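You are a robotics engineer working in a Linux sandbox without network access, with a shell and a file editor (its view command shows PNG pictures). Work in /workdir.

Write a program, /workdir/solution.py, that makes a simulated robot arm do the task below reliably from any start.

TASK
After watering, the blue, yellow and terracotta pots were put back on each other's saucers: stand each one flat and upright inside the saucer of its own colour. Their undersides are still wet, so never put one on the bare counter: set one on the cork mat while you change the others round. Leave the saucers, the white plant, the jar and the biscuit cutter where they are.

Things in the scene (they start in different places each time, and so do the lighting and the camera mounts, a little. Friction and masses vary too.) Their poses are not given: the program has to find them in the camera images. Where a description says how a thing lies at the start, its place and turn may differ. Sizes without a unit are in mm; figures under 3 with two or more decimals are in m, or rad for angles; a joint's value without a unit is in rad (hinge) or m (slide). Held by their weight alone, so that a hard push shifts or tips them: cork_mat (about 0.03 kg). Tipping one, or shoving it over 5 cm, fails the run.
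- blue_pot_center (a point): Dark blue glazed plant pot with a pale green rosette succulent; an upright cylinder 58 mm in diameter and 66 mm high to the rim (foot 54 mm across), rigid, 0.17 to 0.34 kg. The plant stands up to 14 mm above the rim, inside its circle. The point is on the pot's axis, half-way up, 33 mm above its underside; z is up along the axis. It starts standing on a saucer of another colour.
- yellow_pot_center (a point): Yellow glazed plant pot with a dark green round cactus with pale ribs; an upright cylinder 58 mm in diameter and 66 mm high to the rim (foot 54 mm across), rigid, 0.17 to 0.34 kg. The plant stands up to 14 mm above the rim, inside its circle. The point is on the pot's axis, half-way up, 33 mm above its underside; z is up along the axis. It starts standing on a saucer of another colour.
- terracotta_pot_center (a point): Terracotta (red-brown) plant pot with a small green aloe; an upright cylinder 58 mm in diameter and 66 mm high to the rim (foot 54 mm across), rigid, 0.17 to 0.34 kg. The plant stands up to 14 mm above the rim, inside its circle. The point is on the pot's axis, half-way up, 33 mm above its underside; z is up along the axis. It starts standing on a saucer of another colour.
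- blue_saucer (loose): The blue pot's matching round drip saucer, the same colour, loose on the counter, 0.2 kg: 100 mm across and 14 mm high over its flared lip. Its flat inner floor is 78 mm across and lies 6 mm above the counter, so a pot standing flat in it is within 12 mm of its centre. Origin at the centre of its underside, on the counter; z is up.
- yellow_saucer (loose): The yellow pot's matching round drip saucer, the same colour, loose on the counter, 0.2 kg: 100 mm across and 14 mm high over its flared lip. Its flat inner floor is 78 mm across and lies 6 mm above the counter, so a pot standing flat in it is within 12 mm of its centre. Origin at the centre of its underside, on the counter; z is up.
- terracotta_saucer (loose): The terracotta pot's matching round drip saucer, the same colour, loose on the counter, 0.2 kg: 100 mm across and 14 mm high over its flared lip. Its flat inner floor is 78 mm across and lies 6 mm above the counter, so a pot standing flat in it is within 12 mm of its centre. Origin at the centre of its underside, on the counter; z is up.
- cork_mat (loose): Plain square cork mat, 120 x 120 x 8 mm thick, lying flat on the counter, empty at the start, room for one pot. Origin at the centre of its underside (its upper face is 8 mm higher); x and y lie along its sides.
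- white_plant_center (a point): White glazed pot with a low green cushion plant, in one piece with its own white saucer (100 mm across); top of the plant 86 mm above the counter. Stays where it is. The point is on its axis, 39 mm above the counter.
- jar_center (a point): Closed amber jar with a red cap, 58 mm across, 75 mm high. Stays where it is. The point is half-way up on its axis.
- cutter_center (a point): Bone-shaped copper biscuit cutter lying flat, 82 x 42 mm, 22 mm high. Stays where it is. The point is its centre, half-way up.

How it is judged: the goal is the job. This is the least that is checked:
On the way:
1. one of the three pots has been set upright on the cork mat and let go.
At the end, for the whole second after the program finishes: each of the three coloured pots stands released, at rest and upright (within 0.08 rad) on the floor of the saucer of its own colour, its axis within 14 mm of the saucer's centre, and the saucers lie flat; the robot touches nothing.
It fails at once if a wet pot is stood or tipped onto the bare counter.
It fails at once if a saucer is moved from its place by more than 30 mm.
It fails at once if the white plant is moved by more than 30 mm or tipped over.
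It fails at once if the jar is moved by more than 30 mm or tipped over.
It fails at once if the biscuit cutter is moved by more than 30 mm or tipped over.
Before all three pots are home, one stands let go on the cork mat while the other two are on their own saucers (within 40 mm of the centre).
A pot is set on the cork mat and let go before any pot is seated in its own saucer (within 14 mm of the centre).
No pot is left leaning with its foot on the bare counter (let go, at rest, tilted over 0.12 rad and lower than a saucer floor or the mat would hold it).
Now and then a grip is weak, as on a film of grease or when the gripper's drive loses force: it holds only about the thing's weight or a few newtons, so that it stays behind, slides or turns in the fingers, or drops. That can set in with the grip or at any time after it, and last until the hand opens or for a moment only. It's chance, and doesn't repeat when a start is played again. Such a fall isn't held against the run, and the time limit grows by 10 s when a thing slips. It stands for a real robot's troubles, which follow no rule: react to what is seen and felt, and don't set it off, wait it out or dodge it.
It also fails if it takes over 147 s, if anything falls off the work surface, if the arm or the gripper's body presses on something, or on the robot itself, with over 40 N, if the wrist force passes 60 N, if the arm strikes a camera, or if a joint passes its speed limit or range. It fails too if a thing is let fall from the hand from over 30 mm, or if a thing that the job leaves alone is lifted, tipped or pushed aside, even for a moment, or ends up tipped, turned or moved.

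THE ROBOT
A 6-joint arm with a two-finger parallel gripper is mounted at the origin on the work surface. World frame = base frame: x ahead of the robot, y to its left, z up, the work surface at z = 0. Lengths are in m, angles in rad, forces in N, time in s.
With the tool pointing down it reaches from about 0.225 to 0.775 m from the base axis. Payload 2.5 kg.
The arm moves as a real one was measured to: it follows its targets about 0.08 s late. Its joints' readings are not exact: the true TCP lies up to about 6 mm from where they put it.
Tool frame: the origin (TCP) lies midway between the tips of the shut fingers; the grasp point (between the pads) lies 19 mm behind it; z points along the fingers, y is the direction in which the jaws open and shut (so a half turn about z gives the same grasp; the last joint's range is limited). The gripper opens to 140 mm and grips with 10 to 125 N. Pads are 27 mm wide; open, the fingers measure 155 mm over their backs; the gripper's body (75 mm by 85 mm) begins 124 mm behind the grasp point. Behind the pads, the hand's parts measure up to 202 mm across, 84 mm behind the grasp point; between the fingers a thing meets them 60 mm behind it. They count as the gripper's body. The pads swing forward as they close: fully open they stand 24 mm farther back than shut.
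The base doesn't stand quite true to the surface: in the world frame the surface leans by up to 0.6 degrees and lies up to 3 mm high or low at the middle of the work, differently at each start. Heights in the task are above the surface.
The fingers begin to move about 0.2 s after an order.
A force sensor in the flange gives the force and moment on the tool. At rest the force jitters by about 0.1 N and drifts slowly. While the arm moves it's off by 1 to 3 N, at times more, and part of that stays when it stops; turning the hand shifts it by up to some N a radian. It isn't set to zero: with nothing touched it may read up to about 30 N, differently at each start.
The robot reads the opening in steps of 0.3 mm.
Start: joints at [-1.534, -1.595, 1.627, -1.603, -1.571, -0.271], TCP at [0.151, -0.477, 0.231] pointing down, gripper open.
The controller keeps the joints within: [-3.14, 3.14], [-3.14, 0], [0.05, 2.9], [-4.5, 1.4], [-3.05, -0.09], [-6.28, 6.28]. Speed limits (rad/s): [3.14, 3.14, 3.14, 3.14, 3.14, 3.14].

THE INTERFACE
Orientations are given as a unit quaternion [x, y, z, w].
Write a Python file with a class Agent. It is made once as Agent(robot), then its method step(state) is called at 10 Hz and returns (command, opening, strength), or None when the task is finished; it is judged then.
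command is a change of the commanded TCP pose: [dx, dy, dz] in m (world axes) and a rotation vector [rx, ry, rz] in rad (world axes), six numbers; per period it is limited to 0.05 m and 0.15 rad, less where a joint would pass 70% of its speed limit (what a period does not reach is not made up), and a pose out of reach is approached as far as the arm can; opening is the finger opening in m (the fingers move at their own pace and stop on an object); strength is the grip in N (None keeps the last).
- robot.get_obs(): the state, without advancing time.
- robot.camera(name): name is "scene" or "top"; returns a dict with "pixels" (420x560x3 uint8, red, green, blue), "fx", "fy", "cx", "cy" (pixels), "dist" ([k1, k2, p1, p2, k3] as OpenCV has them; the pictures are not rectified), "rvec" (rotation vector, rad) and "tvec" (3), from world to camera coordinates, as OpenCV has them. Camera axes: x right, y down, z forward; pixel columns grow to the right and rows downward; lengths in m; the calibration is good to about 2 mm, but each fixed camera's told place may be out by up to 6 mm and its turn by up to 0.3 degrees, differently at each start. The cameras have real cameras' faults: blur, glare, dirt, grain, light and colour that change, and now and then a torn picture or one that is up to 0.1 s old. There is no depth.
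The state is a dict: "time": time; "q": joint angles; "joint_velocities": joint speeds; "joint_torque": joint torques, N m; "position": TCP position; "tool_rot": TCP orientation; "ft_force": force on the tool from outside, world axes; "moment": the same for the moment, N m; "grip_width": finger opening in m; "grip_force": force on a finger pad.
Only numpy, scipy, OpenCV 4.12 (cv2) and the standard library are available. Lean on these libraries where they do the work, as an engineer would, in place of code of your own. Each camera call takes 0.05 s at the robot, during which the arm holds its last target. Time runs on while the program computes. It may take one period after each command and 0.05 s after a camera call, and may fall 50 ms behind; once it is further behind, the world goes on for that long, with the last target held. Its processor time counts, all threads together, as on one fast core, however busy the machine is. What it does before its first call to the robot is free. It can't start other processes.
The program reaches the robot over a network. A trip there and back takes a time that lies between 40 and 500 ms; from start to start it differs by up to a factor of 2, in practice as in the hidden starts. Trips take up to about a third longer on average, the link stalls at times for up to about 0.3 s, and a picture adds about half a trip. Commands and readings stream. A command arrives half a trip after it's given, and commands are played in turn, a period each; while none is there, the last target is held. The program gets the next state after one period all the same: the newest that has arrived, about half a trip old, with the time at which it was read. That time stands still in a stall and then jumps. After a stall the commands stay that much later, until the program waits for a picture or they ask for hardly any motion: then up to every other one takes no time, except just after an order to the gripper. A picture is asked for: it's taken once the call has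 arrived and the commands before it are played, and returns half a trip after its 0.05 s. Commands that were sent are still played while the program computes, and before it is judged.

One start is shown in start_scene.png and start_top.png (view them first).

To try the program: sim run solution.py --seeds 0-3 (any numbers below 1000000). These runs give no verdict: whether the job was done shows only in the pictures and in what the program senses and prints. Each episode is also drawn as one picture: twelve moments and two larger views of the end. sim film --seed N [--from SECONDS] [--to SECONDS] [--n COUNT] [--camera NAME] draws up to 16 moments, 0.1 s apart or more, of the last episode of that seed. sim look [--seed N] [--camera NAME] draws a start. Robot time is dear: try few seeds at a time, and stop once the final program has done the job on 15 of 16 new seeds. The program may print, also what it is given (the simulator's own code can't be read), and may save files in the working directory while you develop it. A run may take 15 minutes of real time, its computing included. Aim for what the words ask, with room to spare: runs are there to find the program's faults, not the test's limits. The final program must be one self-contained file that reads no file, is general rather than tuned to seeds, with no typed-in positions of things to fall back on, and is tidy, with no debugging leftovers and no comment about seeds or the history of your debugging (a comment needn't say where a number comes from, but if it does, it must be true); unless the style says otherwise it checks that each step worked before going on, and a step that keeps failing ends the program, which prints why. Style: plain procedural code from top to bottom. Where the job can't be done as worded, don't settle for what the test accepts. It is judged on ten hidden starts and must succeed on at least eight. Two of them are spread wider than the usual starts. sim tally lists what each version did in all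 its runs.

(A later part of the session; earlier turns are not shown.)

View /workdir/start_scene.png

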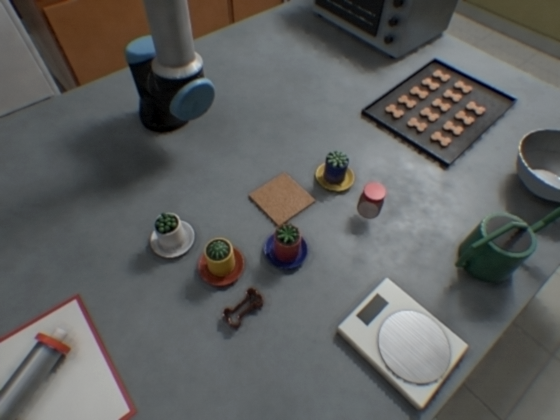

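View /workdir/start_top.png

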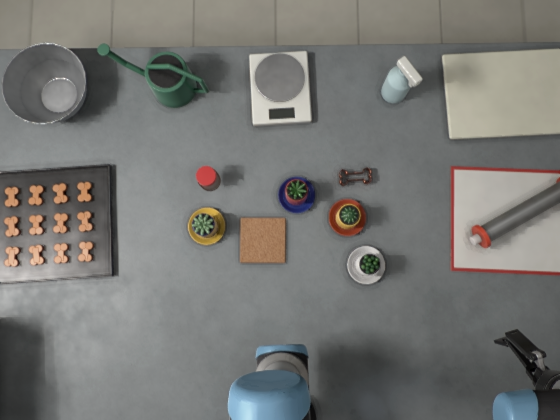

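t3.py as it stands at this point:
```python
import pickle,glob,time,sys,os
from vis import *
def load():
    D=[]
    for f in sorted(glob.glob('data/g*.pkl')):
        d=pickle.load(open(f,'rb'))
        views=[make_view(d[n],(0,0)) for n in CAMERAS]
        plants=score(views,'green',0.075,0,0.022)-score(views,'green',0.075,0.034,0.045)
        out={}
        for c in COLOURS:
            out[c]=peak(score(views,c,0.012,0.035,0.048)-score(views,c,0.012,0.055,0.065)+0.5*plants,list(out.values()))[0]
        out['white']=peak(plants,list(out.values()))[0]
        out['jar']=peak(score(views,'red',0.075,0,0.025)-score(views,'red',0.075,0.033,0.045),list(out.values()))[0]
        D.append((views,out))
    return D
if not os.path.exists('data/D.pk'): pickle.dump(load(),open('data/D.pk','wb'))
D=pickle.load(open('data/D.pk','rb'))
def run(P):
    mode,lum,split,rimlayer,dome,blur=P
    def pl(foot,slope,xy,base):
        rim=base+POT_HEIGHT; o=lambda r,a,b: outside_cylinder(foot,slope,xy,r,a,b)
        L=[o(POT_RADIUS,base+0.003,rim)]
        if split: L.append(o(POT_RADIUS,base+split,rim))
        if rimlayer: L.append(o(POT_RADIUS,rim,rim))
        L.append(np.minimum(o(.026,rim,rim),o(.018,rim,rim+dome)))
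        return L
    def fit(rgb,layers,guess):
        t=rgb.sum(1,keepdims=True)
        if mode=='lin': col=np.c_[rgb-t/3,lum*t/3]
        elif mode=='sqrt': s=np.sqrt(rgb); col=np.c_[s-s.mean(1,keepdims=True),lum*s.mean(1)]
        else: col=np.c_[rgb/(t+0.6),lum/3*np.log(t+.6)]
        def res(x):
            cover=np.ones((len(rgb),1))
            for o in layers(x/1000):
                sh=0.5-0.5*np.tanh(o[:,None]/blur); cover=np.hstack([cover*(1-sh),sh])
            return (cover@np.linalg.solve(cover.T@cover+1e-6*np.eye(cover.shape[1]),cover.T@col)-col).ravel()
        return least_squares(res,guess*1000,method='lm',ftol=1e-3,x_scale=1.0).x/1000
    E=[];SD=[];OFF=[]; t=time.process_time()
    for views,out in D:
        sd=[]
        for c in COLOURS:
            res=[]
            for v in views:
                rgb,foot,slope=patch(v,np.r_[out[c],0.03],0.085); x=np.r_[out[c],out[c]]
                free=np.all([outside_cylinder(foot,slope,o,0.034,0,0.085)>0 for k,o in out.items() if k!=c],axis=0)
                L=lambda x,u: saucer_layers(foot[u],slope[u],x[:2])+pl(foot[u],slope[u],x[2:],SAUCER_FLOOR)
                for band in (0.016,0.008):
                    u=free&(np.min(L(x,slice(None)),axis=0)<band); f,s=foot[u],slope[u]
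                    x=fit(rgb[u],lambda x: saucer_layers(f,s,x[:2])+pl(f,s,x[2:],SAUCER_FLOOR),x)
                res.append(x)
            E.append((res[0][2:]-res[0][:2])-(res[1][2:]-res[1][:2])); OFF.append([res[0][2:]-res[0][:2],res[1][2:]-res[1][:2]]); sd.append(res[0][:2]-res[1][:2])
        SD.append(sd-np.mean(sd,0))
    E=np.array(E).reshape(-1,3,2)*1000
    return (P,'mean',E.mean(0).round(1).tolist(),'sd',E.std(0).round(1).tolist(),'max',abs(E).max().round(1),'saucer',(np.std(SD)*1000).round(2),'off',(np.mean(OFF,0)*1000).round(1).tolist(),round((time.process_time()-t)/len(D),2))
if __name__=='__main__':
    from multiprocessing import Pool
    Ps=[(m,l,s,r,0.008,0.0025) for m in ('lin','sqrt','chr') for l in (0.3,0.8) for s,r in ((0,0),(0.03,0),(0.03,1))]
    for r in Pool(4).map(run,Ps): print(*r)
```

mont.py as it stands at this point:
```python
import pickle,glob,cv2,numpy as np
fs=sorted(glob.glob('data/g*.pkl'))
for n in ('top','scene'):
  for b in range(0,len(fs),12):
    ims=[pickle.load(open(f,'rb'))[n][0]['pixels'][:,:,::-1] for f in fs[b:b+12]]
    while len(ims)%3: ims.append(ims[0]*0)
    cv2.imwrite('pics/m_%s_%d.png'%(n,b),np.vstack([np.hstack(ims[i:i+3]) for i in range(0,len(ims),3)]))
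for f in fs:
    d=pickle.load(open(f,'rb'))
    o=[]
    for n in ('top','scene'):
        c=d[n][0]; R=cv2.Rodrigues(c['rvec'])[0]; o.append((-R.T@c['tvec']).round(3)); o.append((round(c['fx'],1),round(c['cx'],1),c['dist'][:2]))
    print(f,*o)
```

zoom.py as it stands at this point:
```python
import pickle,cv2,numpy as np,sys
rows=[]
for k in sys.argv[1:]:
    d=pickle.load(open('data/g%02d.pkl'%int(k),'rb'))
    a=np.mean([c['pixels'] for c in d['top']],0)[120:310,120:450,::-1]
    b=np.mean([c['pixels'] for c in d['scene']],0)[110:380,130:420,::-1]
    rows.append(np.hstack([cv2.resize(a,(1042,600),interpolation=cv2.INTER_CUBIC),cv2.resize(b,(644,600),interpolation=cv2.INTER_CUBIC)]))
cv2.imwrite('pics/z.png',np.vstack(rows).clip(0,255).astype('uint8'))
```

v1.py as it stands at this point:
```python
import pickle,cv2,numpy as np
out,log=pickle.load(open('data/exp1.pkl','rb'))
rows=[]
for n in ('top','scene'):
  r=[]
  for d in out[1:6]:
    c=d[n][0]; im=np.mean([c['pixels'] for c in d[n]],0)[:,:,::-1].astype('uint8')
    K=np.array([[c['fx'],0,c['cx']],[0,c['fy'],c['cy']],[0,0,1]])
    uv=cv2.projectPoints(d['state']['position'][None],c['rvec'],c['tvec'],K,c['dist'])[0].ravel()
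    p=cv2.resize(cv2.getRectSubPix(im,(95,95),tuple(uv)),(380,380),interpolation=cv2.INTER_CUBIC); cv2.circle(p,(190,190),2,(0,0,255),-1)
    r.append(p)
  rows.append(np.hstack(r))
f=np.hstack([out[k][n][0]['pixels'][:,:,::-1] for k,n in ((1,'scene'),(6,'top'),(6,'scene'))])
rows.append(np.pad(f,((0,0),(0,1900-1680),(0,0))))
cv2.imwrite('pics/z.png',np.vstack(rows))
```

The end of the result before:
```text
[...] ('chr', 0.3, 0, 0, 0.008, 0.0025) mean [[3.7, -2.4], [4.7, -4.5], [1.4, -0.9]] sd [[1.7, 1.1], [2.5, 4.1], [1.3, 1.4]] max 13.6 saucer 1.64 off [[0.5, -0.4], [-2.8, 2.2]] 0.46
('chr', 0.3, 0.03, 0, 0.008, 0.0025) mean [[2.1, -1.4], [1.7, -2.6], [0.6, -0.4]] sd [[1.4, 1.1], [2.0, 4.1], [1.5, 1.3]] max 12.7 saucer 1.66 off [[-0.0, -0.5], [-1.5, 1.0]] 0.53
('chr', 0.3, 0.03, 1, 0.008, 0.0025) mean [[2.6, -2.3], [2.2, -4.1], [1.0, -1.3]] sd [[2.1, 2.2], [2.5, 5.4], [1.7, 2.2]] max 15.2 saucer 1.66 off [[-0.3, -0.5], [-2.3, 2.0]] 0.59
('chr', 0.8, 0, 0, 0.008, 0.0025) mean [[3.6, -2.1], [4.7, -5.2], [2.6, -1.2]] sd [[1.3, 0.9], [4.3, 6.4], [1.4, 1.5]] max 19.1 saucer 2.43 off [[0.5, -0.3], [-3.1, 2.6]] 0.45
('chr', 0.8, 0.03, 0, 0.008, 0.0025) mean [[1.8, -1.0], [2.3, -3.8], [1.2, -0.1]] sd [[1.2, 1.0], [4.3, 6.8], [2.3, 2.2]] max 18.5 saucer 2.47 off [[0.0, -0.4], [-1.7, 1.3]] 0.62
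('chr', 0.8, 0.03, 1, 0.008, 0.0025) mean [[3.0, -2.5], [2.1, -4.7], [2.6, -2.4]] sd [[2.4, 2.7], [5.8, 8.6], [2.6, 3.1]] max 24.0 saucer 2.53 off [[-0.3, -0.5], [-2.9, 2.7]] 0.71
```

```bash
cd /workdir; python3 - <<'E'
s=open('t3.py').read()
s=s.replace("E.append((res[0][2:]-res[0][:2])-(res[1][2:]-res[1][:2]));","a=out[c]-views[1]['eye'][:2]; a/=np.linalg.norm(a); M=np.array([a,[-a[1],a[0]]]); E.append(M@((res[0][2:]-res[0][:2])-(res[1][2:]-res[1][:2])));")
s=s.replace("for m in ('lin','sqrt','chr') for l in (0.3,0.8) for s,r in ((0,0),(0.03,0),(0.03,1))]","for m in ('lin','sqrt') for l in (0,0.15,0.3) for s,r in ((0.02,0),(0.04,0))]")
open('t3.py','w').write(s)
E
OMP_NUM_THREADS=1 OPENBLAS_NUM_THREADS=1 python3 t3.py
```

```text
('lin', 0, 0.02, 0, 0.008, 0.0025) mean [[-1.8, -0.2], [-1.4, 0.3], [-0.9, 0.1]] sd [[2.0, 1.5], [2.2, 2.1], [3.0, 1.3]] max 9.5 saucer 1.4 off [[-0.0, -0.7], [-0.8, 0.2]] 0.6
('lin', 0, 0.04, 0, 0.008, 0.0025) mean [[-2.6, -0.1], [-2.3, 0.5], [-2.6, 0.2]] sd [[1.5, 1.4], [2.7, 2.1], [3.3, 1.3]] max 11.8 saucer 1.4 off [[-0.1, -0.7], [-1.5, 1.0]] 0.66
('lin', 0.15, 0.02, 0, 0.008, 0.0025) mean [[-2.6, -0.3], [-1.0, 0.3], [-0.8, 0.1]] sd [[1.5, 1.5], [2.4, 2.1], [2.5, 1.3]] max 7.3 saucer 1.4 off [[0.0, -0.7], [-0.9, 0.2]] 0.59
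('lin', 0.15, 0.04, 0, 0.008, 0.0025) mean [[-3.4, -0.2], [-1.9, 0.5], [-2.8, 0.2]] sd [[1.4, 1.4], [2.9, 2.1], [3.6, 1.3]] max 13.6 saucer 1.4 off [[-0.1, -0.7], [-1.7, 1.2]] 0.62
('lin', 0.3, 0.02, 0, 0.008, 0.0025) mean [[-3.6, -0.4], [-0.1, 0.4], [-1.0, 0.0]] sd [[1.6, 1.5], [2.8, 2.1], [2.9, 1.2]] max 8.3 saucer 1.7 off [[0.0, -0.6], [-1.0, 0.3]] 0.61
('lin', 0.3, 0.04, 0, 0.008, 0.0025) mean [[-4.4, -0.3], [-1.1, 0.5], [-2.3, 0.1]] sd [[2.0, 1.4], [3.2, 2.1], [2.2, 1.3]] max 9.6 saucer 1.69 off [[-0.1, -0.7], [-1.6, 1.1]] 0.59
('sqrt', 0, 0.02, 0, 0.008, 0.0025) mean [[-1.3, -0.3], [-3.9, 0.2], [0.5, 0.0]] sd [[1.9, 1.3], [2.7, 2.0], [3.7, 1.4]] max 11.8 saucer 1.33 off [[-0.0, -0.6], [-1.0, 0.4]] 0.67
('sqrt', 0, 0.04, 0, 0.008, 0.0025) mean [[-2.3, -0.2], [-5.1, 0.4], [-1.4, -0.0]] sd [[1.5, 1.2], [3.2, 2.0], [3.8, 1.4]] max 14.6 saucer 1.34 off [[-0.1, -0.6], [-1.9, 1.3]] 0.67
('sqrt', 0.15, 0.02, 0, 0.008, 0.0025) mean [[-1.6, -0.3], [-3.5, 0.2], [0.3, 0.0]] sd [[1.7, 1.3], [2.7, 2.0], [3.6, 1.4]] max 11.6 saucer 1.29 off [[0.0, -0.6], [-1.0, 0.4]] 0.65
('sqrt', 0.15, 0.04, 0, 0.008, 0.0025) mean [[-2.7, -0.2], [-4.8, 0.4], [-1.4, 0.0]] sd [[1.4, 1.2], [3.3, 2.0], [3.7, 1.4]] max 14.6 saucer 1.31 off [[-0.1, -0.6], [-2.0, 1.4]] 0.67
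('sqrt', 0.3, 0.02, 0, 0.008, 0.0025) mean [[-2.3, -0.4], [-2.5, 0.2], [-0.3, -0.1]] sd [[1.5, 1.4], [2.8, 1.9], [2.9, 1.3]] max 11.3 saucer 1.4 off [[0.0, -0.5], [-1.1, 0.5]] 0.62
('sqrt', 0.3, 0.04, 0, 0.008, 0.0025) mean [[-3.4, -0.3], [-4.1, 0.4], [-1.7, -0.1]] sd [[1.9, 1.3], [3.7, 2.0], [2.9, 1.3]] max 14.0 saucer 1.42 off [[-0.1, -0.6], [-2.0, 1.5]] 0.63
```

```bash
cd /workdir; cat > solution.py <<'E'
"""Stand three plant pots in the saucers of their own colour, parking one on the cork mat.

The job is written as generators, run from top to bottom: each `yield` is one control period.
"""
from itertools import permutations, product
from types import SimpleNamespace

import cv2
import numpy as np
from scipy.optimize import least_squares
from scipy.spatial.transform import Rotation

CAMERAS = ("top", "scene")
COLOURS = ("blue", "yellow", "terracotta")
PERIOD = 0.1

# Sizes of things, m.
POT_RADIUS, POT_HEIGHT = 0.029, 0.066
SAUCER_RADIUS, SAUCER_LIP, SAUCER_FLOOR = 0.050, 0.014, 0.006
MAT_HALF, MAT_TOP = 0.060, 0.008
JAR_HEIGHT, PLANT_HEIGHT, TALLEST = 0.075, 0.075, 0.086
PAD_HALF_WIDTH, PAD_THICKNESS = 0.0135, 0.007
SUPPORT_HEIGHT = {**dict.fromkeys(COLOURS, SAUCER_FLOOR), "mat": MAT_TOP, "counter": 0.0}

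# Handling.
OPENING = 0.088
STRENGTH = 20.0        # low enough that a pot pressed down slides in the pads well within the wrist's limit
GRIP_HEIGHT = 0.023    # TCP above the underside of a held pot
CARRY_HEIGHT = 0.095   # TCP height at which even a pot that has slid to the fingertips clears the low things
TRAVEL_HEIGHT = 0.135  # TCP height at which a held pot clears everything
CENTRED = 0.007        # a pot seen farther than this from its saucer's centre is set down again
MAX_TRIES = 4

# Plan views of the counter cover this grid.
CELL = 0.0025
GRID_X, GRID_Y = np.meshgrid(np.arange(0.15, 0.80, CELL), np.arange(-0.55, 0.55, CELL))

# Hue and its spread, degrees.
HUES = {"blue": (232, 30), "yellow": (48, 11), "terracotta": (12, 13), "cork": (29, 11),
        "green": (120, 45), "red": (358, 12)}


class StepFailed(Exception):
    """A step keeps failing, so the program ends."""


# ---------------------------------------------------------------- pictures

def take_view(robot, name, shift):
    """Median of three pictures, in colours relative to the counter's, with the camera's geometry."""
    frames = [robot.camera(name) for _ in range(3)]
    cam = frames[0]
    image = np.median([frame["pixels"] for frame in frames], axis=0).astype(np.float32)
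    small = cv2.resize(image, None, fx=0.25, fy=0.25, interpolation=cv2.INTER_AREA).astype(np.uint8)
    counter = cv2.resize(cv2.medianBlur(small, 31), image.shape[1::-1]).astype(np.float32)
    rgb = (image + 2) / (counter + 2)
    rot = cv2.Rodrigues(np.asarray(cam["rvec"], float))[0]
    matrix = np.array([[cam["fx"], 0, cam["cx"] + shift[0]], [0, cam["fy"], cam["cy"] + shift[1]], [0, 0, 1]])
    return SimpleNamespace(rgb=rgb, hsv=cv2.cvtColor(cv2.GaussianBlur(rgb, (0, 0), 0.8), cv2.COLOR_RGB2HSV),
                           matrix=matrix, dist=np.asarray(cam["dist"], float), rot=rot, eye=-rot.T @ cam["tvec"])


def take_views(arm):
    return [take_view(arm.robot, name, shift) for name, shift in zip(CAMERAS, arm.shifts)]


def project(view, points):
    local = (np.reshape(points, (-1, 3)) - view.eye) @ view.rot.T
    return cv2.projectPoints(local, np.zeros(3), np.zeros(3), view.matrix, view.dist)[0][:, 0]


def pixels_near(view, point, reach):
    """Columns and rows of the pixels within `reach` (m) of a point."""
    u, v = project(view, point)[0]
    rows, cols = np.ogrid[:view.rgb.shape[0], :view.rgb.shape[1]]
    radius = reach * view.matrix[0, 0] / (view.rot[2] @ (point - view.eye))
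    return np.nonzero((cols - u) ** 2 + (rows - v) ** 2 < radius ** 2)[::-1]


# ---------------------------------------------------------------- finding things roughly

def plan_view(view, image, height):
    """The image resampled onto the grid, as if all it shows lay at one height."""
    corner = np.array([GRID_X[0, 0], GRID_Y[0, 0], height])
    plane = view.rot @ np.column_stack([[CELL, 0, 0], [0, CELL, 0], corner - view.eye])
    maps = cv2.initUndistortRectifyMap(view.matrix, view.dist, np.linalg.inv(plane), np.eye(3),
                                       GRID_X.shape[::-1], cv2.CV_32FC1)
    return cv2.remap(image, *maps, cv2.INTER_LINEAR)


def likeness(view, colour):
    """From 0 to 1, how much each pixel has the colour; "marked" is anything but plain counter."""
    hue, saturation, value = cv2.split(view.hsv)
    if colour == "marked":
        return np.clip(2 * np.abs(value - 1) + saturation, 0, 1)
    if colour == "copper":
        return likeness(view, "terracotta") * np.clip((1 - value) / 0.25, 0, 1)
    middle, spread = HUES[colour]
    off = np.abs(hue - middle)
    return np.exp(-(np.minimum(off, 360 - off) / spread) ** 2) * np.clip((saturation - 0.08) / 0.15, 0, 1)


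def colour_plan(views, colour, height):
    return np.mean([plan_view(view, likeness(view, colour), height) for view in views], axis=0)


def ring_mean(plan, inner, outer):
    n = int(outer / CELL) + 1
    radius = np.hypot(*np.mgrid[-n:n + 1, -n:n + 1]) * CELL
    ring = ((radius >= inner) & (radius <= outer)).astype(np.float32)
    return cv2.filter2D(plan, -1, ring / ring.sum(), borderType=cv2.BORDER_CONSTANT)


def ring_score(views, colour, height, inner, outer):
    """High where a ring of the colour lies at that height with none of the colour around it."""
    plan = colour_plan(views, colour, height)
    return ring_mean(plan, inner, outer) - ring_mean(plan, outer + 0.008, outer + 0.020)


def best_place(scores, taken=(), keep_off=0.08):
    for place in taken:
        scores = np.where((GRID_X - place[0]) ** 2 + (GRID_Y - place[1]) ** 2 < keep_off ** 2, -np.inf, scores)
    best = np.argmax(scores)
    return np.array([GRID_X.flat[best], GRID_Y.flat[best]]), scores.flat[best]


def score_at(scores, xy):
    return scores[round((xy[1] - GRID_Y[0, 0]) / CELL), round((xy[0] - GRID_X[0, 0]) / CELL)]


def find_layout(views):
    """Rough places of everything at the start, or None if something is not clearly seen."""
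    plants = ring_score(views, "green", PLANT_HEIGHT, 0, 0.024)
    searches = {colour: (ring_score(views, colour, SAUCER_LIP, 0.035, 0.048) + 0.5 * plants, 0.35)
                for colour in COLOURS}
    searches["mat"] = ring_mean(colour_plan(views, "cork", MAT_TOP), 0, MAT_HALF), 0.3
    searches["white plant"] = plants, 0.25
    searches["jar"] = ring_score(views, "red", JAR_HEIGHT, 0, 0.025), 0.3
    searches["cutter"] = (ring_mean(colour_plan(views, "copper", 0.011), 0, 0.035)
                          - 0.5 * ring_mean(colour_plan(views, "marked", 0.0), 0.050, 0.060)), -np.inf
    fixed = {}
    for name, (scores, needed) in searches.items():
        fixed[name], score = best_place(scores, fixed.values())
        if score < needed:
            print(f"not clearly seen: {name}")
            return None
    walls = {colour: ring_mean(colour_plan(views[1:], colour, 0.025), 0, 0.022) for colour in COLOURS}
    mix_ups = [order for order in permutations(COLOURS) if all(a != b for a, b in zip(order, COLOURS))]
    order = max(mix_ups, key=lambda saucers: sum(score_at(walls[pot], fixed[saucer])
                                                 for pot, saucer in zip(COLOURS, saucers)))
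    return SimpleNamespace(fixed=fixed, under=dict(zip(COLOURS, order)), mat_turn=None, level=0.0,
                           pots={pot: fixed[saucer] for pot, saucer in zip(COLOURS, order)})


# ---------------------------------------------------------------- measuring things finely

def fit_layers(colours, layers, guess, blur):
    """Fit a stack of flat-coloured shapes to pixels; returns the pose and the share of variance explained.

    `layers(pose)` gives, from back to front, how far each pixel lies outside each shape.
    The colours of the shapes and the background are solved for, so the lighting does not matter.
    """
    def residual(pose):
        cover = np.ones((len(colours), 1))
        for outside in layers(pose):
            share = 0.5 - 0.5 * np.tanh(outside[:, None] / blur)
            cover = np.hstack([cover * (1 - share), share])
        paint = np.linalg.solve(cover.T @ cover + 1e-6 * np.eye(cover.shape[1]), cover.T @ colours)
        return (cover @ paint - colours).ravel()

    fit = least_squares(residual, guess, method="lm", ftol=1e-3, x_scale=1.0, max_nfev=120)
    return fit.x, 1 - 2 * fit.cost / np.sum((colours - colours.mean(axis=0)) ** 2)


def rays_near(view, point, reach):
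    """Colours of the pixels near a point, mostly without brightness, and their rays: xy = foot + slope * z."""
    cols, rows = pixels_near(view, point, reach)
    flat = cv2.undistortPoints(np.column_stack([cols, rows]).astype(float)[:, None], view.matrix, view.dist)
    directions = cv2.convertPointsToHomogeneous(flat)[:, 0] @ view.rot
    slope = directions[:, :2] / directions[:, 2:]
    rgb = view.rgb[rows, cols]
    return rgb - 0.9 * rgb.mean(axis=1, keepdims=True), np.stack([view.eye[:2] - slope * view.eye[2], slope])


def outside_cylinder(rays, xy, radius, low, high):
    foot, slope = rays
    z = np.clip(np.sum((xy - foot) * slope, axis=1) / (np.sum(slope ** 2, axis=1) + 1e-9), low, high)
    return np.linalg.norm(foot + slope * z[:, None] - xy, axis=1) - radius


def outside_mat(rays, xy, turn):
    cos, sin = np.cos(turn), np.sin(turn)
    return np.abs((rays[0] + rays[1] * MAT_TOP - xy) @ [[cos, -sin], [sin, cos]]).max(axis=1) - MAT_HALF


def thing_layers(rays, world, kind, name, xy):
    if name == "mat":
        return [outside_mat(rays, xy, world.mat_turn)]
    if kind == "support":
        return [outside_cylinder(rays, xy, SAUCER_RADIUS, SAUCER_LIP - 0.003, SAUCER_LIP)]
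    base = SUPPORT_HEIGHT[world.under[name]]
    rim = base + POT_HEIGHT
    return [outside_cylinder(rays, xy, POT_RADIUS, base + 0.003, rim),  # the glaze near the foot mirrors the saucer
            outside_cylinder(rays, xy, POT_RADIUS, base + 0.020, rim),
            np.minimum(outside_cylinder(rays, xy, POT_RADIUS - 0.003, rim, rim),
                       outside_cylinder(rays, xy, 0.018, rim, rim + 0.008))]


def find_mat_turn(view, xy):
    colours, rays = rays_near(view, np.append(xy, MAT_TOP), 1.4 * MAT_HALF)
    fits = [fit_layers(colours, lambda pose: [outside_mat(rays, pose[:2], pose[2])], [*xy, turn], 0.0025)
            for turn in (0.25, 0.75, 1.25)]
    return max(fits, key=lambda fit: fit[1])[0][2]


def tall_things(world, but=()):
    others = [xy for pot, xy in world.pots.items() if pot not in but]
    return np.array(others + [world.fixed["white plant"], world.fixed["jar"]])


def fit_group(view, world, group):
    """Places, as one camera sees them, of things that overlap in the picture: [(kind, name, rough xy)]."""
    colours, rays = rays_near(view, np.append(group[-1][2], 0.03), 0.09)
    others = tall_things(world, but=[name for kind, name, _ in group if kind == "pot"])
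    clear = np.all([outside_cylinder(rays, xy, POT_RADIUS + 0.005, 0, TALLEST) > 0 for xy in others], axis=0)

    def layers(rays, pose):
        return [layer for (kind, name, _), xy in zip(group, pose.reshape(-1, 2))
                for layer in thing_layers(rays, world, kind, name, xy)]

    pose = np.concatenate([xy for _, _, xy in group])
    for margin in (0.016, 0.008):
        use = clear & (np.min(layers(rays, pose), axis=0) < margin)
        near = rays[:, use]
        pose, _ = fit_layers(colours[use], lambda trial: layers(near, trial), pose, 0.0025)
    return pose.reshape(-1, 2)


def triangulate(views, places):
    """Join the cameras' places for a thing into its xy and how much higher it stands than assumed."""
    rows, values = [[0, 0, 1 / 0.004]], [0.0]
    for view, xy in zip(views, places):
        slope = (view.eye[:2] - xy) / view.eye[2]
        error = 0.001 + 0.002 * np.linalg.norm(slope)
        rows += list(np.column_stack([np.eye(2), -slope]) / error)
        values += list(xy / error)
    solution = np.linalg.lstsq(rows, values, rcond=None)[0]
    return solution[:2], solution[2]


def measure(views, world):
    """Refine the places of the saucers, the mat and the pots, and the height of the counter."""
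    levels = []
    for support in (*COLOURS, "mat", "counter"):
        group = [("pot", pot, world.pots[pot]) for pot in COLOURS if world.under[pot] == support]
        if support != "counter":
            group.insert(0, ("support", support, world.fixed[support]))
        if not group:
            continue
        fits = [fit_group(view, world, group) for view in views]
        for (kind, name, _), places in zip(group, zip(*fits)):
            xy, level = triangulate(views, places)
            if kind == "pot":
                world.pots[name] = xy
            else:
                world.fixed[name] = xy
                levels.append(level)
    world.level = np.median(levels)


def find_pot(views, world, pot):
    """Find a pot that has been moved and what it stands on; False if it is not seen standing."""
    plants = ring_score(views, "green", PLANT_HEIGHT, 0, 0.024)
    xy, score = best_place(plants, tall_things(world, but=[pot]), keep_off=0.045)
    if score < 0.3:
        return False
    support = min((*COLOURS, "mat"), key=lambda name: np.linalg.norm(world.fixed[name] - xy))
    world.pots[pot] = xy
    world.under[pot] = support if np.linalg.norm(world.fixed[support] - xy) < SAUCER_RADIUS else "counter"
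    return True


def fingertip_shift(view, state):
    """Pixels by which the shut fingertips are seen off the place the arm reports; None if not seen."""
    turn = Rotation.from_quat(state["tool_rot"])
    corners = list(product((-PAD_HALF_WIDTH, PAD_HALF_WIDTH), (-PAD_THICKNESS, PAD_THICKNESS), (-0.08, 0.0)))
    outline = cv2.convexHull(project(view, state["position"] + turn.apply(corners)).astype(np.float32))[:, 0]
    edges = np.roll(outline, -1, axis=0) - outline
    normals = edges[:, ::-1] * [1, -1] / np.linalg.norm(edges, axis=1, keepdims=True)
    pixels = np.column_stack(pixels_near(view, state["position"], 0.028))

    def outside(points, pose):
        return (np.sum((points[:, None] - pose[:2] - outline) * normals, axis=2)).max(axis=1) - pose[2]

    grey = view.rgb.mean(axis=2)
    pad = outside(pixels, np.zeros(3)) < 0
    shift = max(product(range(-8, 9), repeat=2),
                key=lambda s: np.mean(grey[pixels[~pad, 1] + s[1], pixels[~pad, 0] + s[0]])
                - np.mean(grey[pixels[pad, 1] + s[1], pixels[pad, 0] + s[0]]))
    near = pixels[outside(pixels, np.zeros(3)) < 4] + shift
    pose, explained = fit_layers(grey[near[:, 1], near[:, 0], None], lambda trial: [outside(near, trial)],
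                                 [shift[0] + 0.1, shift[1] + 0.1, 0.1], 1.0)
    print("tip", pose.round(2), round(explained, 2))
    return pose[:2] if explained > 0.75 and abs(pose[2]) < 1.5 else None


# ---------------------------------------------------------------- moving

def bearing(xy):
    return np.arctan2(xy[1], xy[0])


def orientation(pose):
    """Tool orientation of a pose [x, y, z, yaw, tilt]: pointing down, then leant away from the base."""
    axis = np.array([pose[1], -pose[0], 0]) / np.hypot(pose[0], pose[1])
    return Rotation.from_rotvec(axis * pose[4]) * Rotation.from_euler("xz", [np.pi, pose[3]])


def command(arm, pose):
    turn = orientation(pose) * orientation(arm.pose).inv()
    change = np.concatenate([pose[:3] - arm.pose[:3], turn.as_rotvec()])
    arm.pose = pose
    return change, arm.opening, STRENGTH


def hold(arm, seconds):
    for _ in range(round(seconds / PERIOD)):
        yield command(arm, arm.pose)


def settle(arm):
    """Wait until the readings show the arm at its target."""
    for _ in range(30):
        yield command(arm, arm.pose)
        if (np.linalg.norm(arm.state["position"] - arm.pose[:3]) < 0.001
                and np.abs(arm.state["joint_velocities"]).max() < 0.02):
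            return
    raise StepFailed("the arm does not reach its target")


def timed(path, speed):
    """Poses, one per period, that start and stop smoothly along a path at the given peak speed."""
    steps = np.diff(path, axis=0)
    durations = np.maximum(np.linalg.norm(steps[:, :3], axis=1) / speed, np.linalg.norm(steps[:, 3:], axis=1) / 1.2)
    times = np.concatenate([[0], np.cumsum(durations + 1e-9)])
    count = int(times[-1] / PERIOD) + 1
    pace = np.convolve(np.ones(count), np.hanning(7)[1:-1])
    progress = np.cumsum(pace) / pace.sum() * times[-1]
    return np.column_stack([np.interp(progress, times, column) for column in np.transpose(path)])


def at_height(pose, z):
    return np.array([pose[0], pose[1], z, pose[3], pose[4]])


def move_vertically(arm, z, speed):
    for pose in timed([arm.pose, at_height(arm.pose, z)], speed):
        yield command(arm, pose)


def travel(arm, goal):
    """Swing the empty hand round the base to a pose."""
    path = np.linspace(arm.pose, goal, 30)
    radius = np.linspace(np.hypot(*arm.pose[:2]), np.hypot(*goal[:2]), 30)
    angle = np.linspace(bearing(arm.pose), bearing(goal), 30)
    path[:, 0], path[:, 1] = radius * np.cos(angle), radius * np.sin(angle)
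    for pose in timed(path, 0.42):
        yield command(arm, pose)
    yield from settle(arm)


def step_aside(arm):
    """Take the hand up and out of both cameras' view of the things."""
    if arm.pose[2] < TRAVEL_HEIGHT - 0.005:
        yield from move_vertically(arm, TRAVEL_HEIGHT, 0.2)
    angle = np.copysign(1.3, arm.pose[1])
    yaw = np.clip(arm.pose[3], angle - 1.5, angle + 1.5)
    yield from travel(arm, np.array([0.36 * np.cos(angle), 0.36 * np.sin(angle), 0.18, yaw, 0.0]))


def set_fingers(arm, opening):
    """Order an opening and wait until the fingers have reached it or stopped on something."""
    arm.opening = opening
    for _ in range(40):
        before = arm.state
        yield command(arm, arm.pose)
        now = arm.state
        stopped = now["time"] > before["time"] and abs(now["grip_width"] - before["grip_width"]) < 0.0005
        gripping = opening < now["grip_width"] and now["grip_force"] > 0.5
        if abs(now["grip_width"] - opening) < 0.002 or (stopped and gripping):
            return


def holding(arm):
    return abs(arm.state["grip_width"] - 2 * POT_RADIUS) < 0.007


def descend(arm, z, speed, limit):
    """Go down towards z; if something pushes back with over `limit`, return to where it did and give True."""
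    unloaded = arm.state["ft_force"][2]
    waiting = [at_height(arm.pose, z)] * 3
    for pose in [*timed([arm.pose, waiting[0]], speed), *waiting]:
        yield command(arm, pose)
        if arm.state["ft_force"][2] - unloaded > limit:
            yield command(arm, at_height(arm.pose, arm.state["position"][2]))
            return True
    return False


# ---------------------------------------------------------------- planning a move

def choose_yaws(world, pot, goal):
    """Hand yaws for gripping and for letting go: fingers clear of the neighbours, little turning."""
    start = world.pots[pot]
    yaws = bearing(start) + np.linspace(-np.pi, np.pi, 49)
    jaws = np.column_stack([np.sin(yaws), -np.cos(yaws)])
    neighbours = np.vstack([tall_things(world, but=[pot]), world.fixed["cutter"]])

    def crowding(xy):
        offsets = neighbours - xy
        along = np.clip(jaws @ offsets.T, -0.08, 0.08)
        gaps = np.linalg.norm(offsets - along[..., None] * jaws[:, None], axis=2) - POT_RADIUS - 0.02
        return np.sum(np.clip(1 - gaps / 0.04, 0, None) ** 2, axis=1)

    cost = (crowding(start)[:, None] + crowding(goal) + 0.1 * np.abs(yaws[:, None] - yaws)
            + 0.02 * np.abs(yaws - bearing(start))[:, None])
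    pick, place = np.unravel_index(np.argmin(cost), cost.shape)
    return yaws[pick], yaws[place]


def choose_route(world, pot, goal):
    """A curve to the goal that passes over bare counter where it can, and the height to follow it at."""
    start = world.pots[pot]
    t = np.linspace(0, 1, 60)[:, None]
    side = (goal - start)[::-1] * [-1, 1] / (np.linalg.norm(goal - start) + 1e-9)
    bends = np.linspace(-0.3, 0.3, 21)
    routes = np.array([start + t * (goal - start) + 3 * t * (1 - t) * (a * (1 - t) + b * t) * side
                       for a, b in product(bends, bends)])
    things = np.array(list(world.fixed.values()))
    reach = np.linalg.norm(routes, axis=2)
    within = ((reach > min(0.30, reach[:, [0, -1]].min() - 0.01)) & (routes <= things.max(axis=0) + 0.03).all(axis=2)
              & (routes[..., 1] >= things[:, 1].min() - 0.03)).all(axis=1)

    def distances(places):
        return np.linalg.norm(routes[:, :, None] - places, axis=3)

    clear = distances(tall_things(world, but=[pot])).min(axis=(1, 2)) > 2 * POT_RADIUS + 0.018
    overlap = np.clip(1 - distances(things) / (SAUCER_RADIUS + POT_RADIUS + 0.015), 0, 0.3).sum(axis=2)
    lengths = np.linalg.norm(np.diff(routes, axis=1), axis=2)
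    best = np.argmin(np.sum(lengths * (1 + 15 * overlap[:, 1:]), axis=1) + 2 * ~clear + 10 * ~within)
    return routes[best], CARRY_HEIGHT if clear[best] else TRAVEL_HEIGHT


def next_move(world, parked):
    """The pot to move next and where to, or None when all are home."""
    def off_centre(pot):
        return np.linalg.norm(world.pots[pot] - world.fixed[world.under[pot]])

    def free(support, pot):
        return all(world.under[other] != support for other in COLOURS if other != pot)

    for pot in COLOURS:
        if world.under[pot] == "counter":
            return pot, pot if parked not in (None, pot) and free(pot, pot) else "mat"
    return None


# ---------------------------------------------------------------- the job

def look_at_start(arm):
    for _ in range(MAX_TRIES):
        views = take_views(arm)
        world = find_layout(views)
        if world:
            return world, views
        yield from hold(arm, 0.5)
    raise StepFailed("the things on the counter cannot all be found")


def align_cameras(arm, world, views):
    """Show the shut fingertips to both cameras against plain counter, and correct the cameras to the arm."""
    middle = np.mean([world.fixed[colour] for colour in COLOURS], axis=0)
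    scores = (-ring_mean(colour_plan(views, "marked", TRAVEL_HEIGHT), 0, 0.045)
              - 0.5 * np.hypot(GRID_X - middle[0], GRID_Y - middle[1]))
    scores[(np.abs(np.hypot(GRID_X, GRID_Y) - 0.57) > 0.09) | (np.abs(GRID_Y) > 0.25)] = -np.inf
    arm.opening = 0.0
    tried = []
    for _ in range(MAX_TRIES):
        xy, _ = best_place(scores, tried, keep_off=0.06)
        tried.append(xy)
        yield from travel(arm, np.array([*xy, TRAVEL_HEIGHT, bearing(xy) - np.pi / 2, 0.7]))
        yield from set_fingers(arm, 0.0)
        shifts = [fingertip_shift(view, arm.state) for view in take_views(arm)]
        if all(shift is not None for shift in shifts):
            arm.shifts, arm.opening = shifts, OPENING
            return
    raise StepFailed("the fingertips cannot be found in the pictures")


def pick_up(arm, world, pot, yaw, height):
    """Grip a pot and lift it; True if it came along."""
    yield from travel(arm, np.array([*world.pots[pot], TRAVEL_HEIGHT - 0.02, yaw, 0.0]))
    z = world.level + SUPPORT_HEIGHT[world.under[pot]] + GRIP_HEIGHT
    if (yield from descend(arm, z, 0.07, 7.0)):
        print(f"the fingers met something on the way down to the {pot} pot")
        return False
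    yield from set_fingers(arm, 0.0)
    yield from hold(arm, 0.2)
    if not holding(arm):
        print(f"the fingers did not close on the {pot} pot")
        return False
    yield from move_vertically(arm, world.level + height, 0.1)
    yield from settle(arm)
    yield from hold(arm, 0.2)
    if not holding(arm):
        print(f"the {pot} pot stayed behind")
    return holding(arm)


def carry(arm, pot, route, yaw):
    """Follow the route with a pot; False if it is lost on the way."""
    path = np.linspace(arm.pose, [*arm.pose[:3], yaw, 0.0], len(route))
    path[:, :2] = route
    for pose in timed(path, 0.2):
        yield command(arm, pose)
        if not holding(arm):
            print(f"the {pot} pot slipped out")
            return False
    yield from settle(arm)
    return True


def set_down(arm, world, support):
    """Lower the held pot until the support is felt to bear it."""
    z = world.level + SUPPORT_HEIGHT[support] + GRIP_HEIGHT
    touched = yield from descend(arm, z + 0.007, 0.04, 5.0)
    if not touched:
        touched = yield from descend(arm, z - 0.010, 0.008, 4.0)
    print("touch", touched, round(arm.pose[2] - z, 4))
    yield from hold(arm, 0.2)


def move_pot(arm, world, pot, support):
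    goal = world.fixed[support]
    pick_yaw, place_yaw = choose_yaws(world, pot, goal)
    route, height = choose_route(world, pot, goal)
    print("plan", np.round([pick_yaw, place_yaw, height], 2))
    if (yield from pick_up(arm, world, pot, pick_yaw, height)) and (yield from carry(arm, pot, route, place_yaw)):
        yield from set_down(arm, world, support)
    yield from set_fingers(arm, OPENING)


def check_pot(arm, world, pot):
    """Look where a pot has ended up, and measure everything afresh."""
    yield from step_aside(arm)
    for _ in range(MAX_TRIES):
        views = take_views(arm)
        if find_pot(views, world, pot):
            measure(views, world)
            return
        yield from hold(arm, 0.5)
    raise StepFailed(f"the {pot} pot is not seen standing anywhere")


def bring(arm, world, pot, support):
    """Move a pot until it is seen standing in the middle of the support."""
    for _ in range(MAX_TRIES):
        yield from move_pot(arm, world, pot, support)
        yield from check_pot(arm, world, pot)
        off = np.linalg.norm(world.pots[pot] - world.fixed[support])
        print(f"{arm.state['time']:.0f} s: {pot} pot stands on {world.under[pot]}, "
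              f"{1000 * off:.1f} mm from the centre of {support}", (1000*(world.pots[pot] - world.fixed[support])).round(1), round(world.level,4))
        if off < (MAT_HALF - POT_RADIUS - 0.005 if support == "mat" else CENTRED):
            return
    raise StepFailed(f"the {pot} pot could not be stood on {support}")


def job(arm):
    tool_x = Rotation.from_quat(arm.state["tool_rot"]).apply([1, 0, 0])
    arm.pose = np.array([*arm.state["position"], bearing(tool_x), 0.0])
    world, views = yield from look_at_start(arm)

    told = arm.shifts
    yield from align_cameras(arm, world, views)
    for view, shift in zip(views, arm.shifts):
        view.matrix[:2, 2] += shift
    world = find_layout(views)
    world.mat_turn = find_mat_turn(views[0], world.fixed["mat"])
    measure(views, world)
    print(world)

    # Parking one pot frees a saucer; each pot that goes home frees the next one's.
    first = min(COLOURS, key=lambda pot: np.linalg.norm(world.pots[pot] - world.fixed["mat"])
                + np.linalg.norm(world.fixed[pot] - world.fixed["mat"])
                - np.linalg.norm(world.pots[pot] - world.fixed[pot]))
    second = world.under[first]
    third = world.under[second]
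    yield from bring(arm, world, first, "mat")
    for pot in (second, third, first):
        yield from bring(arm, world, pot, pot)
    print("all three pots stand in their own saucers")


class Agent:
    def __init__(self, robot):
        cv2.setNumThreads(1)
        self.arm = SimpleNamespace(robot=robot, state=None, pose=None, opening=OPENING, shifts=np.zeros((2, 2)))
        self.steps = job(self.arm)

    def step(self, state):
        self.arm.state = state
        try:
            return next(self.steps, None)
        except StepFailed as reason:
            print(f"stopped: {reason}")
            return None
E
python3 - <<'E'
import re
s=open('/workdir/solution.py').read()
a=s.index('def next_move'); b=s.index('# ---------------------------------------------------------------- the job')
s=s[:a]+s[b:]
s=s.replace("    told = arm.shifts\n","")
open('/workdir/solution.py','w').write(s)
E
cat > wrap.py <<'E'

import pickle, time as _t, os
_A=Agent
class _R:
    def __init__(s,r): s.r=r; s.pics=[]; s.t=0
    def camera(s,n):
        c=s.r.camera(n); s.pics.append((s.t,n,c)); return c
class Agent(_A):
    def __init__(s,robot):
        s.rr=_R(robot); _A.__init__(s,s.rr); s.log=[]; s.name='/workdir/data/run_%d_%d.pkl'%(_t.time(),int.from_bytes(os.urandom(2)))
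    def step(s,st):
        s.rr.t=st['time']
        try: out=_A.step(s,st)
        except Exception:
            import traceback; print(traceback.format_exc()); out=None
        g=s.steps; names=[]
        while g is not None and getattr(g,'gi_frame',None): names.append(g.gi_code.co_name); g=g.gi_yieldfrom
        s.log.append((st,s.arm.pose.copy(),s.arm.opening,names))
        if len(s.log)==1: print(s.name)
        if out is None or len(s.log)%100==0: pickle.dump((s.log,s.rr.pics if out is None else []),open(s.name,'wb'))
        return out
E
cat > off.py <<'E'
import pickle,glob,time,solution as S,numpy as np,cv2
from types import SimpleNamespace as N
cv2.setNumThreads(1)
class R:
    def __init__(s,d): s.d={k:list(d[k]) for k in S.CAMERAS}
    def camera(s,n): return s.d[n].pop()
rows=[]
for f in sorted(glob.glob('data/g*.pkl')):
    d=pickle.load(open(f,'rb')); t=time.process_time()
    v=S.take_views(N(robot=R(d),shifts=np.zeros((2,2)))); w=S.find_layout(v); t1=time.process_time()
    w.mat_turn=S.find_mat_turn(v[0],w.fixed['mat']); S.measure(v,w); t2=time.process_time()
    im=cv2.resize(d['top'][0]['pixels'][:,:,::-1],None,fx=1,fy=1).copy(); hs=[]
    for n,xy in w.fixed.items():
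        uv=S.project(v[0],[*xy,0.01])[0].astype(int); cv2.circle(im,uv,2,(255,0,255),-1); cv2.putText(im,n[:3],uv+[8,-16],0,0.4,(0,0,0))
    first='blue'; sec=w.under[first]; thr=w.under[sec]; print(f[-7:-4],list(w.under.values()),round(w.level,4),'%.2f %.2f'%(t1-t,t2-t1),end=' ')
    for p,g in ((first,'mat'),(sec,sec),(thr,thr),(first,first)):
        r,h=S.choose_route(w,p,w.fixed[g]); y=S.choose_yaws(w,p,w.fixed[g]); w.pots[p]=w.fixed[g]; print(h,np.round(y,1),end=' ')
        cv2.polylines(im,[S.project(v[0],np.c_[r,r[:,0]*0]).astype(np.int32)],False,(0,255,0) if h<0.1 else (0,0,255))
    print(); rows.append(im[110:320,80:480])
cv2.imwrite('pics/z.png',np.vstack([np.hstack(rows[i:i+4]) for i in range(0,20,4)]))
out,log=pickle.load(open('data/exp1.pkl','rb'))
for k in (1,3):
    for v in S.take_views(N(robot=R(out[k]),shifts=np.zeros((2,2)))): S.fingertip_shift(v,out[k]['state'])
E
OMP_NUM_THREADS=1 OPENBLAS_NUM_THREADS=1 python3 off.py
```

View /workdir/pics/z.png

```text
g00 ['yellow', 'terracotta', 'blue'] 0.0068 0.77 0.97 0.095 [0.4 0.4] 0.095 [0.3 0.3] 0.095 [0.3 0.3] 0.095 [-0.5 -0.5] 
g01 ['yellow', 'terracotta', 'blue'] -0.0108 0.75 1.03 0.095 [-0.1 -0.1] 0.095 [-0.4 -0.4] 0.095 [-0.2 -0.2] 0.095 [0.1 0.1] 
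g02 ['yellow', 'terracotta', 'blue'] -0.0018 0.71 0.85 0.095 [0.7 0.7] 0.095 [0.4 0.4] 0.095 [-0.8 -0.8] 0.095 [0.1 0.1] 
g03 ['yellow', 'terracotta', 'blue'] 0.0053 0.60 0.72 0.095 [-0. -0.] 0.095 [-0.2 -0.2] 0.095 [0.1 0.1] 0.095 [0.4 0.4] 
g04 ['yellow', 'terracotta', 'blue'] 0.0018 0.64 0.76 0.095 [-1.1 -1.1] 0.095 [1.1 1.1] 0.095 [0.2 0.2] 0.095 [-0.3 -0.3] 
g05 ['yellow', 'terracotta', 'blue'] -0.003 0.59 0.73 0.095 [-0.2 -0.2] 0.095 [0.7 0.7] 0.095 [0.2 0.2] 0.095 [0.7 0.7] 
g06 ['yellow', 'terracotta', 'blue'] 0.0007 0.65 0.73 0.095 [-0.4 -0.4] 0.095 [-1. -1.] 0.095 [0.2 0.2] 0.095 [0.4 0.4] 
g07 ['yellow', 'terracotta', 'blue'] 0.0027 0.79 0.98 0.095 [0.3 0.3] 0.095 [0.2 0.2] 0.095 [-0.2 -0.2] 0.095 [0.2 0.2] 
g08 ['yellow', 'terracotta', 'blue'] -0.0052 0.68 1.08 0.095 [-0.7 -0.7] 0.095 [0.7 0.7] 0.095 [-0.6 -0.6] 0.095 [-0.7 -0.7] 
g09 ['yellow', 'terracotta', 'blue'] 0.0056 0.72 0.93 0.095 [-0.3 -0.3] 0.095 [1. 1.] 0.095 [0.3 0.3] 0.095 [-0.5 -0.5] 
g10 ['yellow', 'terracotta', 'blue'] -0.0003 0.69 0.93 0.095 [0.4 0.4] 0.095 [0.6 0.6] 0.095 [-0.8 -0.8] 0.095 [-0.5 -0.5] 
g11 ['yellow', 'terracotta', 'blue'] -0.0058 0.68 1.12 0.095 [-0. -0.] 0.095 [0.2 0.2] 0.095 [-0.5 -0.5] 0.095 [-0.2 -0.2] 
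g12 ['yellow', 'terracotta', 'blue'] -0.0049 0.78 0.80 0.095 [-0.1 -0.1] 0.095 [-0.4 -0.4] 0.095 [0.1 0.1] 0.095 [-0.2 -0.2] 
g13 ['yellow', 'terracotta', 'blue'] 0.0028 0.66 0.85 0.095 [-0.3 -0.3] 0.095 [-0.5 -0.5] 0.095 [0.7 0.7] 0.095 [-1. -1.] 
g14 ['yellow', 'terracotta', 'blue'] 0.0001 0.60 0.68 0.095 [-0. -0.] 0.095 [0. 0.] 0.095 [-0.4 -0.4] 0.095 [-0.3 -0.3] 
g15 ['yellow', 'terracotta', 'blue'] -0.0037 0.61 0.86 0.095 [0.4 0.4] 0.095 [0.4 0.4] 0.095 [-1.1 -1.1] 0.095 [0.1 0.1] 
g16 ['yellow', 'terracotta', 'blue'] -0.0005 0.67 1.07 0.095 [0.4 0.4] 0.095 [0.5 0.5] 0.095 [0.3 0.3] 0.095 [-0.8 -0.8] 
g17 ['yellow', 'terracotta', 'blue'] -0.0077 0.68 0.78 0.135 [0.3 0.3] 0.095 [0.6 0.6] 0.095 [0.5 0.6] 0.095 [-0.2 -0.2] 
g18 ['yellow', 'terracotta', 'blue'] -0.0035 0.72 0.76 0.095 [1.2 1.2] 0.095 [-0.8 -0.8] 0.095 [-0.8 -0.8] 0.095 [0.5 0.5] 
g19 ['yellow', 'terracotta', 'blue'] 0.0027 0.59 0.91 0.095 [0.3 0.3] 0.095 [-0.7 -0.7] 0.095 [0.4 0.4] 0.095 [-0.4 -0.4] 
tip [-4.48  2.64 -0.24] 0.96
tip [ 0.66  2.04 -0.48] 0.99
tip [-4.25  3.32  0.16] 0.84
tip [ 0.68  2.06 -0.46] 0.98
```

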